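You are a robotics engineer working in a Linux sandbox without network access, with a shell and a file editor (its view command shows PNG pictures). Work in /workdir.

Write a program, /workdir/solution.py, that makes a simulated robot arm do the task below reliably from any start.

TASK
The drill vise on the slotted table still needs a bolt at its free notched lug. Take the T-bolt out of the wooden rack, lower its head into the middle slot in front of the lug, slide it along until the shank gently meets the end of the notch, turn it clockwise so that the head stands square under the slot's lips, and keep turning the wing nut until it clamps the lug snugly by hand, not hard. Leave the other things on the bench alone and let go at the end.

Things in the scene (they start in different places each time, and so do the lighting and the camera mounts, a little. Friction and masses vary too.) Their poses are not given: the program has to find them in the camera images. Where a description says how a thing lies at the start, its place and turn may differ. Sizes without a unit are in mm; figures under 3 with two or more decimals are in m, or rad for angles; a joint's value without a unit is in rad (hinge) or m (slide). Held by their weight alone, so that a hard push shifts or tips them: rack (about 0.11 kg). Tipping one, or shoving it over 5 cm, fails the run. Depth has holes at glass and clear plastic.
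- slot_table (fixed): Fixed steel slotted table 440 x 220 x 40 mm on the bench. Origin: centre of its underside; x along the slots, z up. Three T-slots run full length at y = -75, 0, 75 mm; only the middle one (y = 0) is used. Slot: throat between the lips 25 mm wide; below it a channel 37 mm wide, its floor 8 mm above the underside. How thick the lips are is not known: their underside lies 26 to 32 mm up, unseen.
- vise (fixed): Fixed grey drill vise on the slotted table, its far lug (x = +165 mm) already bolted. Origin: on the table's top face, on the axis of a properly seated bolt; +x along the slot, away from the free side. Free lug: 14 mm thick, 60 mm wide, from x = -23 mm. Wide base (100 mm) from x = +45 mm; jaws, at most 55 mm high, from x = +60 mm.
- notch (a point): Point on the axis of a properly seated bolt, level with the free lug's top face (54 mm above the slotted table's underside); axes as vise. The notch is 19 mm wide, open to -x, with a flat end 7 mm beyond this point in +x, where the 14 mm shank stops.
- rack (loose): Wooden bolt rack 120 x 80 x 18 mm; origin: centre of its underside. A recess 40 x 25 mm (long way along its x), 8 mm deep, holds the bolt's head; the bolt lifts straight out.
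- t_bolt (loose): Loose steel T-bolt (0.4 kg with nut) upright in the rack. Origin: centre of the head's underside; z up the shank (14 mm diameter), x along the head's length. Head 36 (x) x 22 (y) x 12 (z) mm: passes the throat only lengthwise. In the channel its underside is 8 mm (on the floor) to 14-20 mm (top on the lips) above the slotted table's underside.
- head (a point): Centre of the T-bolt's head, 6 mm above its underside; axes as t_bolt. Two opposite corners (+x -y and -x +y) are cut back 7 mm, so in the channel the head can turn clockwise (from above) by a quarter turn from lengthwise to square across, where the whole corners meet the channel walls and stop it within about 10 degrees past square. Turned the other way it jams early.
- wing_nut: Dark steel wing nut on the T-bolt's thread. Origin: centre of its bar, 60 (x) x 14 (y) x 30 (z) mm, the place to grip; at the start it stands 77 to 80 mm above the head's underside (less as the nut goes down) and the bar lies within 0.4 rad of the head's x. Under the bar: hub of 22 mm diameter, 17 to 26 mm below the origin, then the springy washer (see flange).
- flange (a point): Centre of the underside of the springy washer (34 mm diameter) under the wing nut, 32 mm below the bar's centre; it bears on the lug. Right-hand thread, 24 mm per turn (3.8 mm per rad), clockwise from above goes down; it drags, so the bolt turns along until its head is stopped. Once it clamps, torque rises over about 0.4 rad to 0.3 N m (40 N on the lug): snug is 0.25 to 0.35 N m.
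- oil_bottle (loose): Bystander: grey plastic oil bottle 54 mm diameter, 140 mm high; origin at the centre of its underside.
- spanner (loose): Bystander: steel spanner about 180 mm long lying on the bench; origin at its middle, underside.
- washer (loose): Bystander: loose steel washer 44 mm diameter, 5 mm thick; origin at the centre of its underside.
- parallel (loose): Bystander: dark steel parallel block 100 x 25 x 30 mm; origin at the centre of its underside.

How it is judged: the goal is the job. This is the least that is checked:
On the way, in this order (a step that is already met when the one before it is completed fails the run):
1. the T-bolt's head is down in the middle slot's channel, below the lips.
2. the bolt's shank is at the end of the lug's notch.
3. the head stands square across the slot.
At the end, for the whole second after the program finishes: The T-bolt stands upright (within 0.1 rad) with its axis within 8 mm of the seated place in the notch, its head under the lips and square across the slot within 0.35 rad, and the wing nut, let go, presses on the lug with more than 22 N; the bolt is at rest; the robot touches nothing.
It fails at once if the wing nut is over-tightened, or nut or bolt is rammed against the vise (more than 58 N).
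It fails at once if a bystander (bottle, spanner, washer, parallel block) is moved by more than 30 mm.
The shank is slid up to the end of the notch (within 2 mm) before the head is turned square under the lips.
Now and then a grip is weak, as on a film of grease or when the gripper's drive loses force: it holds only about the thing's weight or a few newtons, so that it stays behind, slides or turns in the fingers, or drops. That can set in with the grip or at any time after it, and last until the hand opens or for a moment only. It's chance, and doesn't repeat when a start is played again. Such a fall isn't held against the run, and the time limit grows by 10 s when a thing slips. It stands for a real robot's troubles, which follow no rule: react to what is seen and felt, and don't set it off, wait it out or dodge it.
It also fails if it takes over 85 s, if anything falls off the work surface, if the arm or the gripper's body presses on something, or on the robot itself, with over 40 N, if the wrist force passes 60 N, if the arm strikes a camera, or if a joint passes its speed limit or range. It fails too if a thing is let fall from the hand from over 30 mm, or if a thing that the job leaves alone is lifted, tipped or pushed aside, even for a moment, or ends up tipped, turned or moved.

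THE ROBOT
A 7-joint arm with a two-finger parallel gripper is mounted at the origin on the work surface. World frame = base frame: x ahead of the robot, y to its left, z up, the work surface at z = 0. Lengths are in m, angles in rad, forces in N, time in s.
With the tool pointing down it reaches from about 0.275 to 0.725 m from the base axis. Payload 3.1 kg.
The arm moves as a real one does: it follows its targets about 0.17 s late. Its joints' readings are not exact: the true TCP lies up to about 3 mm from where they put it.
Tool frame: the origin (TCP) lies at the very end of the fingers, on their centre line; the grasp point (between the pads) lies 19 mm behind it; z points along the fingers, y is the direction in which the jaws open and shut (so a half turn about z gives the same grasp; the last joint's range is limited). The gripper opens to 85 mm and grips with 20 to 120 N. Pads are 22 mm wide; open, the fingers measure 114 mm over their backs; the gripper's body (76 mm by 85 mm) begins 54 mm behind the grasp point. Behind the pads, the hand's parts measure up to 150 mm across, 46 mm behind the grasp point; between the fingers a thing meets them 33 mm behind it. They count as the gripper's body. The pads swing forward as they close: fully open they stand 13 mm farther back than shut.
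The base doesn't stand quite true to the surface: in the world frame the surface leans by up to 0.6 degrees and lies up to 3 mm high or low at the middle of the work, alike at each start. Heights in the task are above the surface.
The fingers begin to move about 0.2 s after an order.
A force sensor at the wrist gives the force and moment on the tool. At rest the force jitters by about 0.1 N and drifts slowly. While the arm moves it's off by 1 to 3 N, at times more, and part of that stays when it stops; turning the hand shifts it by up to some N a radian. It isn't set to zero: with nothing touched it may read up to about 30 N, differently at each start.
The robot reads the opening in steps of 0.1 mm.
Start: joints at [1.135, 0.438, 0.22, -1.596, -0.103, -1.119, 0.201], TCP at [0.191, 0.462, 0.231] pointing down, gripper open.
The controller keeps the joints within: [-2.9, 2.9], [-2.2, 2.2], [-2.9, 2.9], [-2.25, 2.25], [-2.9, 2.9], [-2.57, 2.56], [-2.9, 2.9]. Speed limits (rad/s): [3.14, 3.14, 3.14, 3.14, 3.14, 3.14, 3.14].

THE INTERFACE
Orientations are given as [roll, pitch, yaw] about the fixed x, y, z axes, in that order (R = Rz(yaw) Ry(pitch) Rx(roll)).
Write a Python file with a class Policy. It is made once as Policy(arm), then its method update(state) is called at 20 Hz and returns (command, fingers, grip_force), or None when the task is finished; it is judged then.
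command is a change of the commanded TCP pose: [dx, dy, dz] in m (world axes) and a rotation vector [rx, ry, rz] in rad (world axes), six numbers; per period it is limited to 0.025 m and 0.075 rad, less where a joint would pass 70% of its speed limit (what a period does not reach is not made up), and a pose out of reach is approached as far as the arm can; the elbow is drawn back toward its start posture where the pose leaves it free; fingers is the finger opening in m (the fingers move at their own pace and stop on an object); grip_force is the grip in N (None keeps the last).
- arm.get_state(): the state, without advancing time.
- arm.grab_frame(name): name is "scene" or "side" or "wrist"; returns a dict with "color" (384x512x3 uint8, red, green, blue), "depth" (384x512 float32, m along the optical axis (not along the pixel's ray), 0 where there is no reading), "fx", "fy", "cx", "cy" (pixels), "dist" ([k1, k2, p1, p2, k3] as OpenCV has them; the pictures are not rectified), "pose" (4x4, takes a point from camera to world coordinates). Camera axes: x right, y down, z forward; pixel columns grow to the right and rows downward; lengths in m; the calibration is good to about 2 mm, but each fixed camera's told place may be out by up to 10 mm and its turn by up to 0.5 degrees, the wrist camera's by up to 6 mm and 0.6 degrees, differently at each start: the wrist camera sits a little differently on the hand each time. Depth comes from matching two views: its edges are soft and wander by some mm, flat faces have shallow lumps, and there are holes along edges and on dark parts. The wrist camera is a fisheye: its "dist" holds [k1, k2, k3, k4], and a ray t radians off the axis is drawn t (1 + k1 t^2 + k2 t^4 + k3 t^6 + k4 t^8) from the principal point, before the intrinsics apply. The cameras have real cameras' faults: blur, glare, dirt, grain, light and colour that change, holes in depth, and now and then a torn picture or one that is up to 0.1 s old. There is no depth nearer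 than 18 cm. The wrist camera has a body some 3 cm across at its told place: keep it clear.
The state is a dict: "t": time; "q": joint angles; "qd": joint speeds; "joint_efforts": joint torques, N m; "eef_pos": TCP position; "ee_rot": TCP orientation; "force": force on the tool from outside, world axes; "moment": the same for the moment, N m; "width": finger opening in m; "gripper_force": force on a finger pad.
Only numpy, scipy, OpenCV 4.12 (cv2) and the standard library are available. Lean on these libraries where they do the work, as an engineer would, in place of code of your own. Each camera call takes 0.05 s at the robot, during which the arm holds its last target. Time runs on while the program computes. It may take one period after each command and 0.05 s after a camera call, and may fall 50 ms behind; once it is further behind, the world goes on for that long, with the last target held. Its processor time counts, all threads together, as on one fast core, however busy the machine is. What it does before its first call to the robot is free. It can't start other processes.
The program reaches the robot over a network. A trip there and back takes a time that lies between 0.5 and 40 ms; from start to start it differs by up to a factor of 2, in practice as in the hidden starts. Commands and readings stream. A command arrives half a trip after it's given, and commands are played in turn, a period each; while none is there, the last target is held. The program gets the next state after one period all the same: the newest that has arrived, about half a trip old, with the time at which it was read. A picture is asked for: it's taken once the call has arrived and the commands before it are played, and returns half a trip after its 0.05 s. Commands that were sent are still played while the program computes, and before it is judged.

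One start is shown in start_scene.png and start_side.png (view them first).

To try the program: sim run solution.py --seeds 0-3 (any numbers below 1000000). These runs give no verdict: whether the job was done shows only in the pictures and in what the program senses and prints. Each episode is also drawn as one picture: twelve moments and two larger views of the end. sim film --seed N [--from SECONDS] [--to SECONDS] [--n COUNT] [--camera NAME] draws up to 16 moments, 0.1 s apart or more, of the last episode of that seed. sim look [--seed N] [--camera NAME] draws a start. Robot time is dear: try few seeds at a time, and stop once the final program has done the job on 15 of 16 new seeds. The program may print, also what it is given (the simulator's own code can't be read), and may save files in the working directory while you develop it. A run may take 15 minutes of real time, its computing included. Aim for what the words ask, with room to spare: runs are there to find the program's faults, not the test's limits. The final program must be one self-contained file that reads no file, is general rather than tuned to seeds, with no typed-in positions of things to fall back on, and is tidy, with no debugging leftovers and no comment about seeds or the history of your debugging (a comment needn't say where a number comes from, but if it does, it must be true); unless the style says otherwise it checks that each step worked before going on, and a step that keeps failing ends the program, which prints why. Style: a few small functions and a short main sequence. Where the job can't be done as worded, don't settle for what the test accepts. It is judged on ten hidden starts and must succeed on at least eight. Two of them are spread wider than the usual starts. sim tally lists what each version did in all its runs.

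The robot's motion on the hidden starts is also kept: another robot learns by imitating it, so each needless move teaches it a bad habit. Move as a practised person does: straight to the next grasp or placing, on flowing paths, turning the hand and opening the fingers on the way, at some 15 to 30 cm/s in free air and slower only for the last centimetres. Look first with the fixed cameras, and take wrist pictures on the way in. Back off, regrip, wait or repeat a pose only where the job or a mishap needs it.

View /workdir/start_scene.png

View /workdir/start_side.png

```bash
cd /workdir; ls -la; sim --help; sim run --help; sim look --help; sim film --help; nproc; python3 -c "import sys,scipy,numpy;print(sys.version,scipy.__version__,numpy.__version__)"
```

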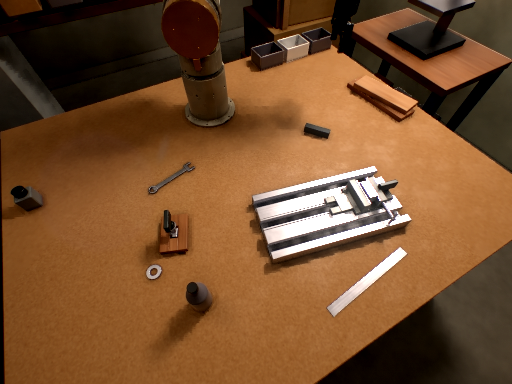

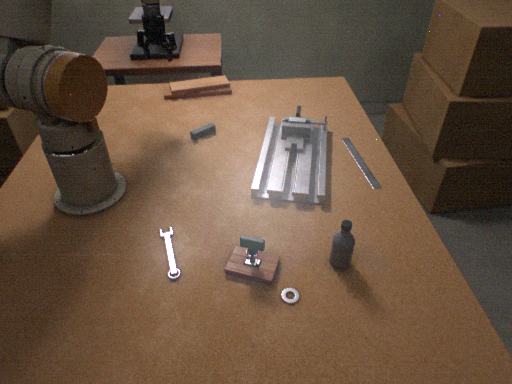

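```text
total 596
drwxr-xr-x  3 agent agent   4096 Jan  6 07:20 .
drwxr-xr-x 23 root  root    4096 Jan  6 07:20 ..
drwxr-xr-x  2 agent agent   4096 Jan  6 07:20 pics
-rw-r--r--  1 agent agent 246562 Jan  1  1970 start_scene.png
-rw-r--r--  1 agent agent 346351 Jan  1  1970 start_side.png
usage: sim [-h] {run,look,film,tally} ...

positional arguments:
  {run,look,film,tally}

options:
  -h, --help            show this help message and exit
usage: sim run [-h] [--seeds SEEDS] [--film] program

positional arguments:
  program

options:
  -h, --help     show this help message and exit
  --seeds SEEDS
  --film
usage: sim look [-h] [--seed SEED] [--camera CAMERA]

options:
  -h, --help       show this help message and exit
  --seed SEED
  --camera CAMERA
usage: sim film [-h] [--seed SEED] [--from START] [--to STOP] [--n N]
                [--camera CAMERA]

options:
  -h, --help       show this help message and exit
  --seed SEED
  --from START
  --to STOP
  --n N
  --camera CAMERA
4
3.13.15 (main, Aug  5 2026, 12:25:43) [GCC 15.3.0] 1.16.1 2.3.5
```

```bash
cd /workdir; mkdir -p data; cat > probe.py <<'E'
import numpy as np, pickle, time, os
class Policy:
    def __init__(s, arm):
        s.arm=arm
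    def update(s, st):
        d={'st':st}
        for c in ('scene','side','wrist'):
            d[c]=[s.arm.grab_frame(c) for _ in range(2)]
        n=len(os.listdir('/workdir/data'))
        pickle.dump(d,open(f'/workdir/data/s{n:02d}.pkl','wb'))
        print(n,st)
        for c in ('scene','side','wrist'):
            print(c,{k:v for k,v in d[c][0].items() if k not in('color','depth')})
        return None
E
sim run probe.py --seeds 0-0; ls data pics; sim look --seed 1 --camera wrist
```

```text
seed 0: ran (1.63 s)
  peaks (forces smoothed over 0.04 s; joint_speed as a share of its limit): {'wrist_N': 0.29, 'joint_speed': 0.0}
  printed:
    0 {'t': 0.0, 'q': array([ 1.13543991,  0.44517101,  0.22063411, -1.59596118, -0.10169795,
           -1.11936504,  0.20130471]), 'qd': array([-0.00724048, -0.00309012, -0.00678113,  0.00214176, -0.00203907,
            0.00128113,  0.00025887]), 'joint_efforts': array([-6.97395352e-01, -6.25141575e+01, -3.46115627e+00,  3.08899735e+01,
           -1.86016947e+00, -1.24220496e-01,  1.06004932e-02]), 'eef_pos': array([0.18962345, 0.46140596, 0.22746792]), 'ee_rot': array([-3.13987514,  0.00773345,  1.17943771]), 'force': array([  6.36341092,  12.39761233, -20.77666174]), 'moment': array([ 0.30304933, -0.37800287, -0.13409412]), 'gripper_force': 0.0, 'width': 0.08540400000000001}
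    scene {'fx': 265.70666666666665, 'fy': 265.70666666666665, 'cx': 255.5, 'cy': 191.5, 'dist': array([0.0016, 0.    , 0.    , 0.    , 0.    ]), 'pose': array([[ 0.43485256,  0.74764273, -0.50192988,  0.91156605],
           [ 0.90049319, -0.35861492,  0.24598243, -0.26846015],
           [ 0.00390743, -0.55895053, -0.8291918 ,  0.77077769],
           [ 0.        ,  0.        ,  0.        ,  1.        ]])}
    side {'fx': 391.672, 'fy': 391.672, 'cx': 253.02800000000002, 'cy': 173.652, 'dist': array([0., 0., 0., 0., 0.]), 'pose': array([[ 9.98511738e-01, -3.31793295e-02,  4.32832584e-02,
             4.56767858e-01],
           [-5.45321049e-02, -5.96547604e-01,  8.00722927e-01,
            -9.86004341e-01],
           [-7.46925755e-04, -8.01891569e-01, -5.97469123e-01,
             7.59063938e-01],
           [ 0.00000000e+00,  0.00000000e+00,  0.00000000e+00,
             1.00000000e+00]])}
    wrist {'fx': 335.44000000000005, 'fy': 335.20000000000005, 'cx': 255.5, 'cy': 191.5, 'dist': array([-0.012,  0.   ,  0.   ,  0.   ]), 'pose': array([[ 0.92386713, -0.36686639, -0.10898887,  0.20601559],
           [-0.3827077 , -0.88715018, -0.25787473,  0.52993293],
           [-0.00208393,  0.27995287, -0.96001148,  0.36958505],
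           [ 0.        ,  0.        ,  0.        ,  1.        ]])}
1 run
data:
s00.pkl

pics:
picture: /workdir/pics/look_1.png
```

```bash
cd /workdir; sim run probe.py --seeds 1-11 | grep -E "^seed|eef_pos" ; cat > mont.py <<'E'
import pickle,cv2,numpy as np,sys
ims=[]
for c in ('scene','side'):
    rows=[]
    for i in range(12):
        d=pickle.load(open(f'data/s{i:02d}.pkl','rb'))
        rows.append(d[c][0]['color'][...,::-1])
    cv2.imwrite(f'pics/m_{c}.png',np.vstack([np.hstack(rows[k*4:k*4+4]) for k in range(3)]))
E
python3 mont.py
```

View /workdir/pics/look_1.png

View /workdir/pics/m_scene.png

View /workdir/pics/m_side.png

```text
seed 1: ran (1.63 s)
           -1.84990894e+00, -1.19796585e-01,  1.04201444e-02]), 'eef_pos': array([0.18962353, 0.46140641, 0.22746551]), 'ee_rot': array([-3.13987488,  0.00773135,  1.17944336]), 'force': array([  1.89238541, -11.69983954,  -5.35432798]), 'moment': array([-0.12817498,  0.04089285, -0.14622773]), 'gripper_force': 0.0, 'width': 0.08540400000000001}
seed 2: ran (1.62 s)
           -1.85701385e+00, -1.23438752e-01, -1.85858731e-03]), 'eef_pos': array([0.18962232, 0.46141019, 0.22746648]), 'ee_rot': array([-3.13987617,  0.00772514,  1.17944892]), 'force': array([ -0.47428152,  -4.55634276, -17.79825626]), 'moment': array([ 0.16612054,  0.23974467, -0.06672306]), 'gripper_force': 0.0, 'width': 0.08540400000000001}
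seed 3: ran (1.62 s)
           -1.85731331e+00, -1.16753125e-01,  1.28241049e-02]), 'eef_pos': array([0.18962227, 0.46140713, 0.22746629]), 'ee_rot': array([-3.13987141,  0.00773083,  1.17943802]), 'force': array([ 5.81551191, -0.09061967,  0.41176838]), 'moment': array([-7.38700443e-05, -7.90422777e-02, -4.26092343e-02]), 'gripper_force': 0.0, 'width': 0.08540400000000001}
seed 4: ran (1.62 s)
           -1.86255322e+00, -1.08274879e-01, -4.64894284e-03]), 'eef_pos': array([0.18962304, 0.46140876, 0.22746691]), 'ee_rot': array([-3.13987328,  0.00772829,  1.17944845]), 'force': array([-14.39724846,  -1.1429932 ,  -4.39010882]), 'moment': array([ 0.02252567,  0.44276053, -0.16205405]), 'gripper_force': 0.0, 'width': 0.08540400000000001}
seed 5: ran (1.62 s)
           -1.86463176e+00, -1.26299353e-01,  1.53010195e-02]), 'eef_pos': array([0.18962167, 0.46140388, 0.22746641]), 'ee_rot': array([-3.13987529,  0.0077367 ,  1.17944986]), 'force': array([  2.90650528, -14.60736813,  -2.83104813]), 'moment': array([-0.8675371 , -0.28951707,  0.61367471]), 'gripper_force': 0.0, 'width': 0.08540400000000001}
seed 6: ran (1.62 s)
           -1.86972150e+00, -1.17534522e-01,  2.37815128e-03]), 'eef_pos': array([0.18962723, 0.46140746, 0.22746815]), 'ee_rot': array([-3.13987856,  0.00772324,  1.17944105]), 'force': array([-6.54054698, 16.44507955,  1.84445424]), 'moment': array([0.42600997, 0.16073498, 0.0780152 ]), 'gripper_force': 0.0, 'width': 0.08540400000000001}
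seed 7: ran (1.62 s)
           -1.86340013e+00, -1.36604059e-01,  1.14470786e-02]), 'eef_pos': array([0.18962372, 0.46140217, 0.22746427]), 'ee_rot': array([-3.13987606,  0.0077405 ,  1.17943989]), 'force': array([  3.4457125 , -11.55956699,   1.29988755]), 'moment': array([-0.25390099, -0.07168395,  0.01184871]), 'gripper_force': 0.0, 'width': 0.08540400000000001}
seed 8: ran (1.62 s)
           -1.85478484e+00, -1.22379708e-01,  6.13475813e-04]), 'eef_pos': array([0.18962594, 0.46140857, 0.22746801]), 'ee_rot': array([-3.13987343,  0.007722  ,  1.17943267]), 'force': array([-0.2152421 ,  0.69756384, 10.40170765]), 'moment': array([-0.09619551,  0.15858489, -0.0164448 ]), 'gripper_force': 0.0, 'width': 0.08540400000000001}
seed 9: ran (1.62 s)
           -1.86543406e+00, -1.31025653e-01, -5.88545867e-03]), 'eef_pos': array([0.18962229, 0.46141379, 0.22747059]), 'ee_rot': array([-3.13987527,  0.00771633,  1.17945177]), 'force': array([-6.46199053, -4.32846877, -9.28621849]), 'moment': array([ 0.10748558, -0.20260261,  0.02222747]), 'gripper_force': 0.0, 'width': 0.08540400000000001}
seed 10: ran (1.62 s)
           -1.85172770e+00, -1.18732393e-01, -5.89719348e-03]), 'eef_pos': array([0.18962309, 0.46140691, 0.22746514]), 'ee_rot': array([-3.13987325,  0.00773461,  1.17944391]), 'force': array([ 4.08389779, 21.40897376, 12.47657906]), 'moment': array([-0.83043486, -0.11871129,  0.47311936]), 'gripper_force': 0.0, 'width': 0.08540400000000001}
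seed 11: ran (1.62 s)
           -1.87264213e+00, -1.37121057e-01,  5.51673127e-03]), 'eef_pos': array([0.18962239, 0.46140427, 0.22746443]), 'ee_rot': array([-3.13987565,  0.00773361,  1.17944228]), 'force': array([-9.64877605,  6.12359601, -7.32296576]), 'moment': array([-0.10199371, -0.03406302,  0.10785577]), 'gripper_force': 0.0, 'width': 0.08540400000000001}
```

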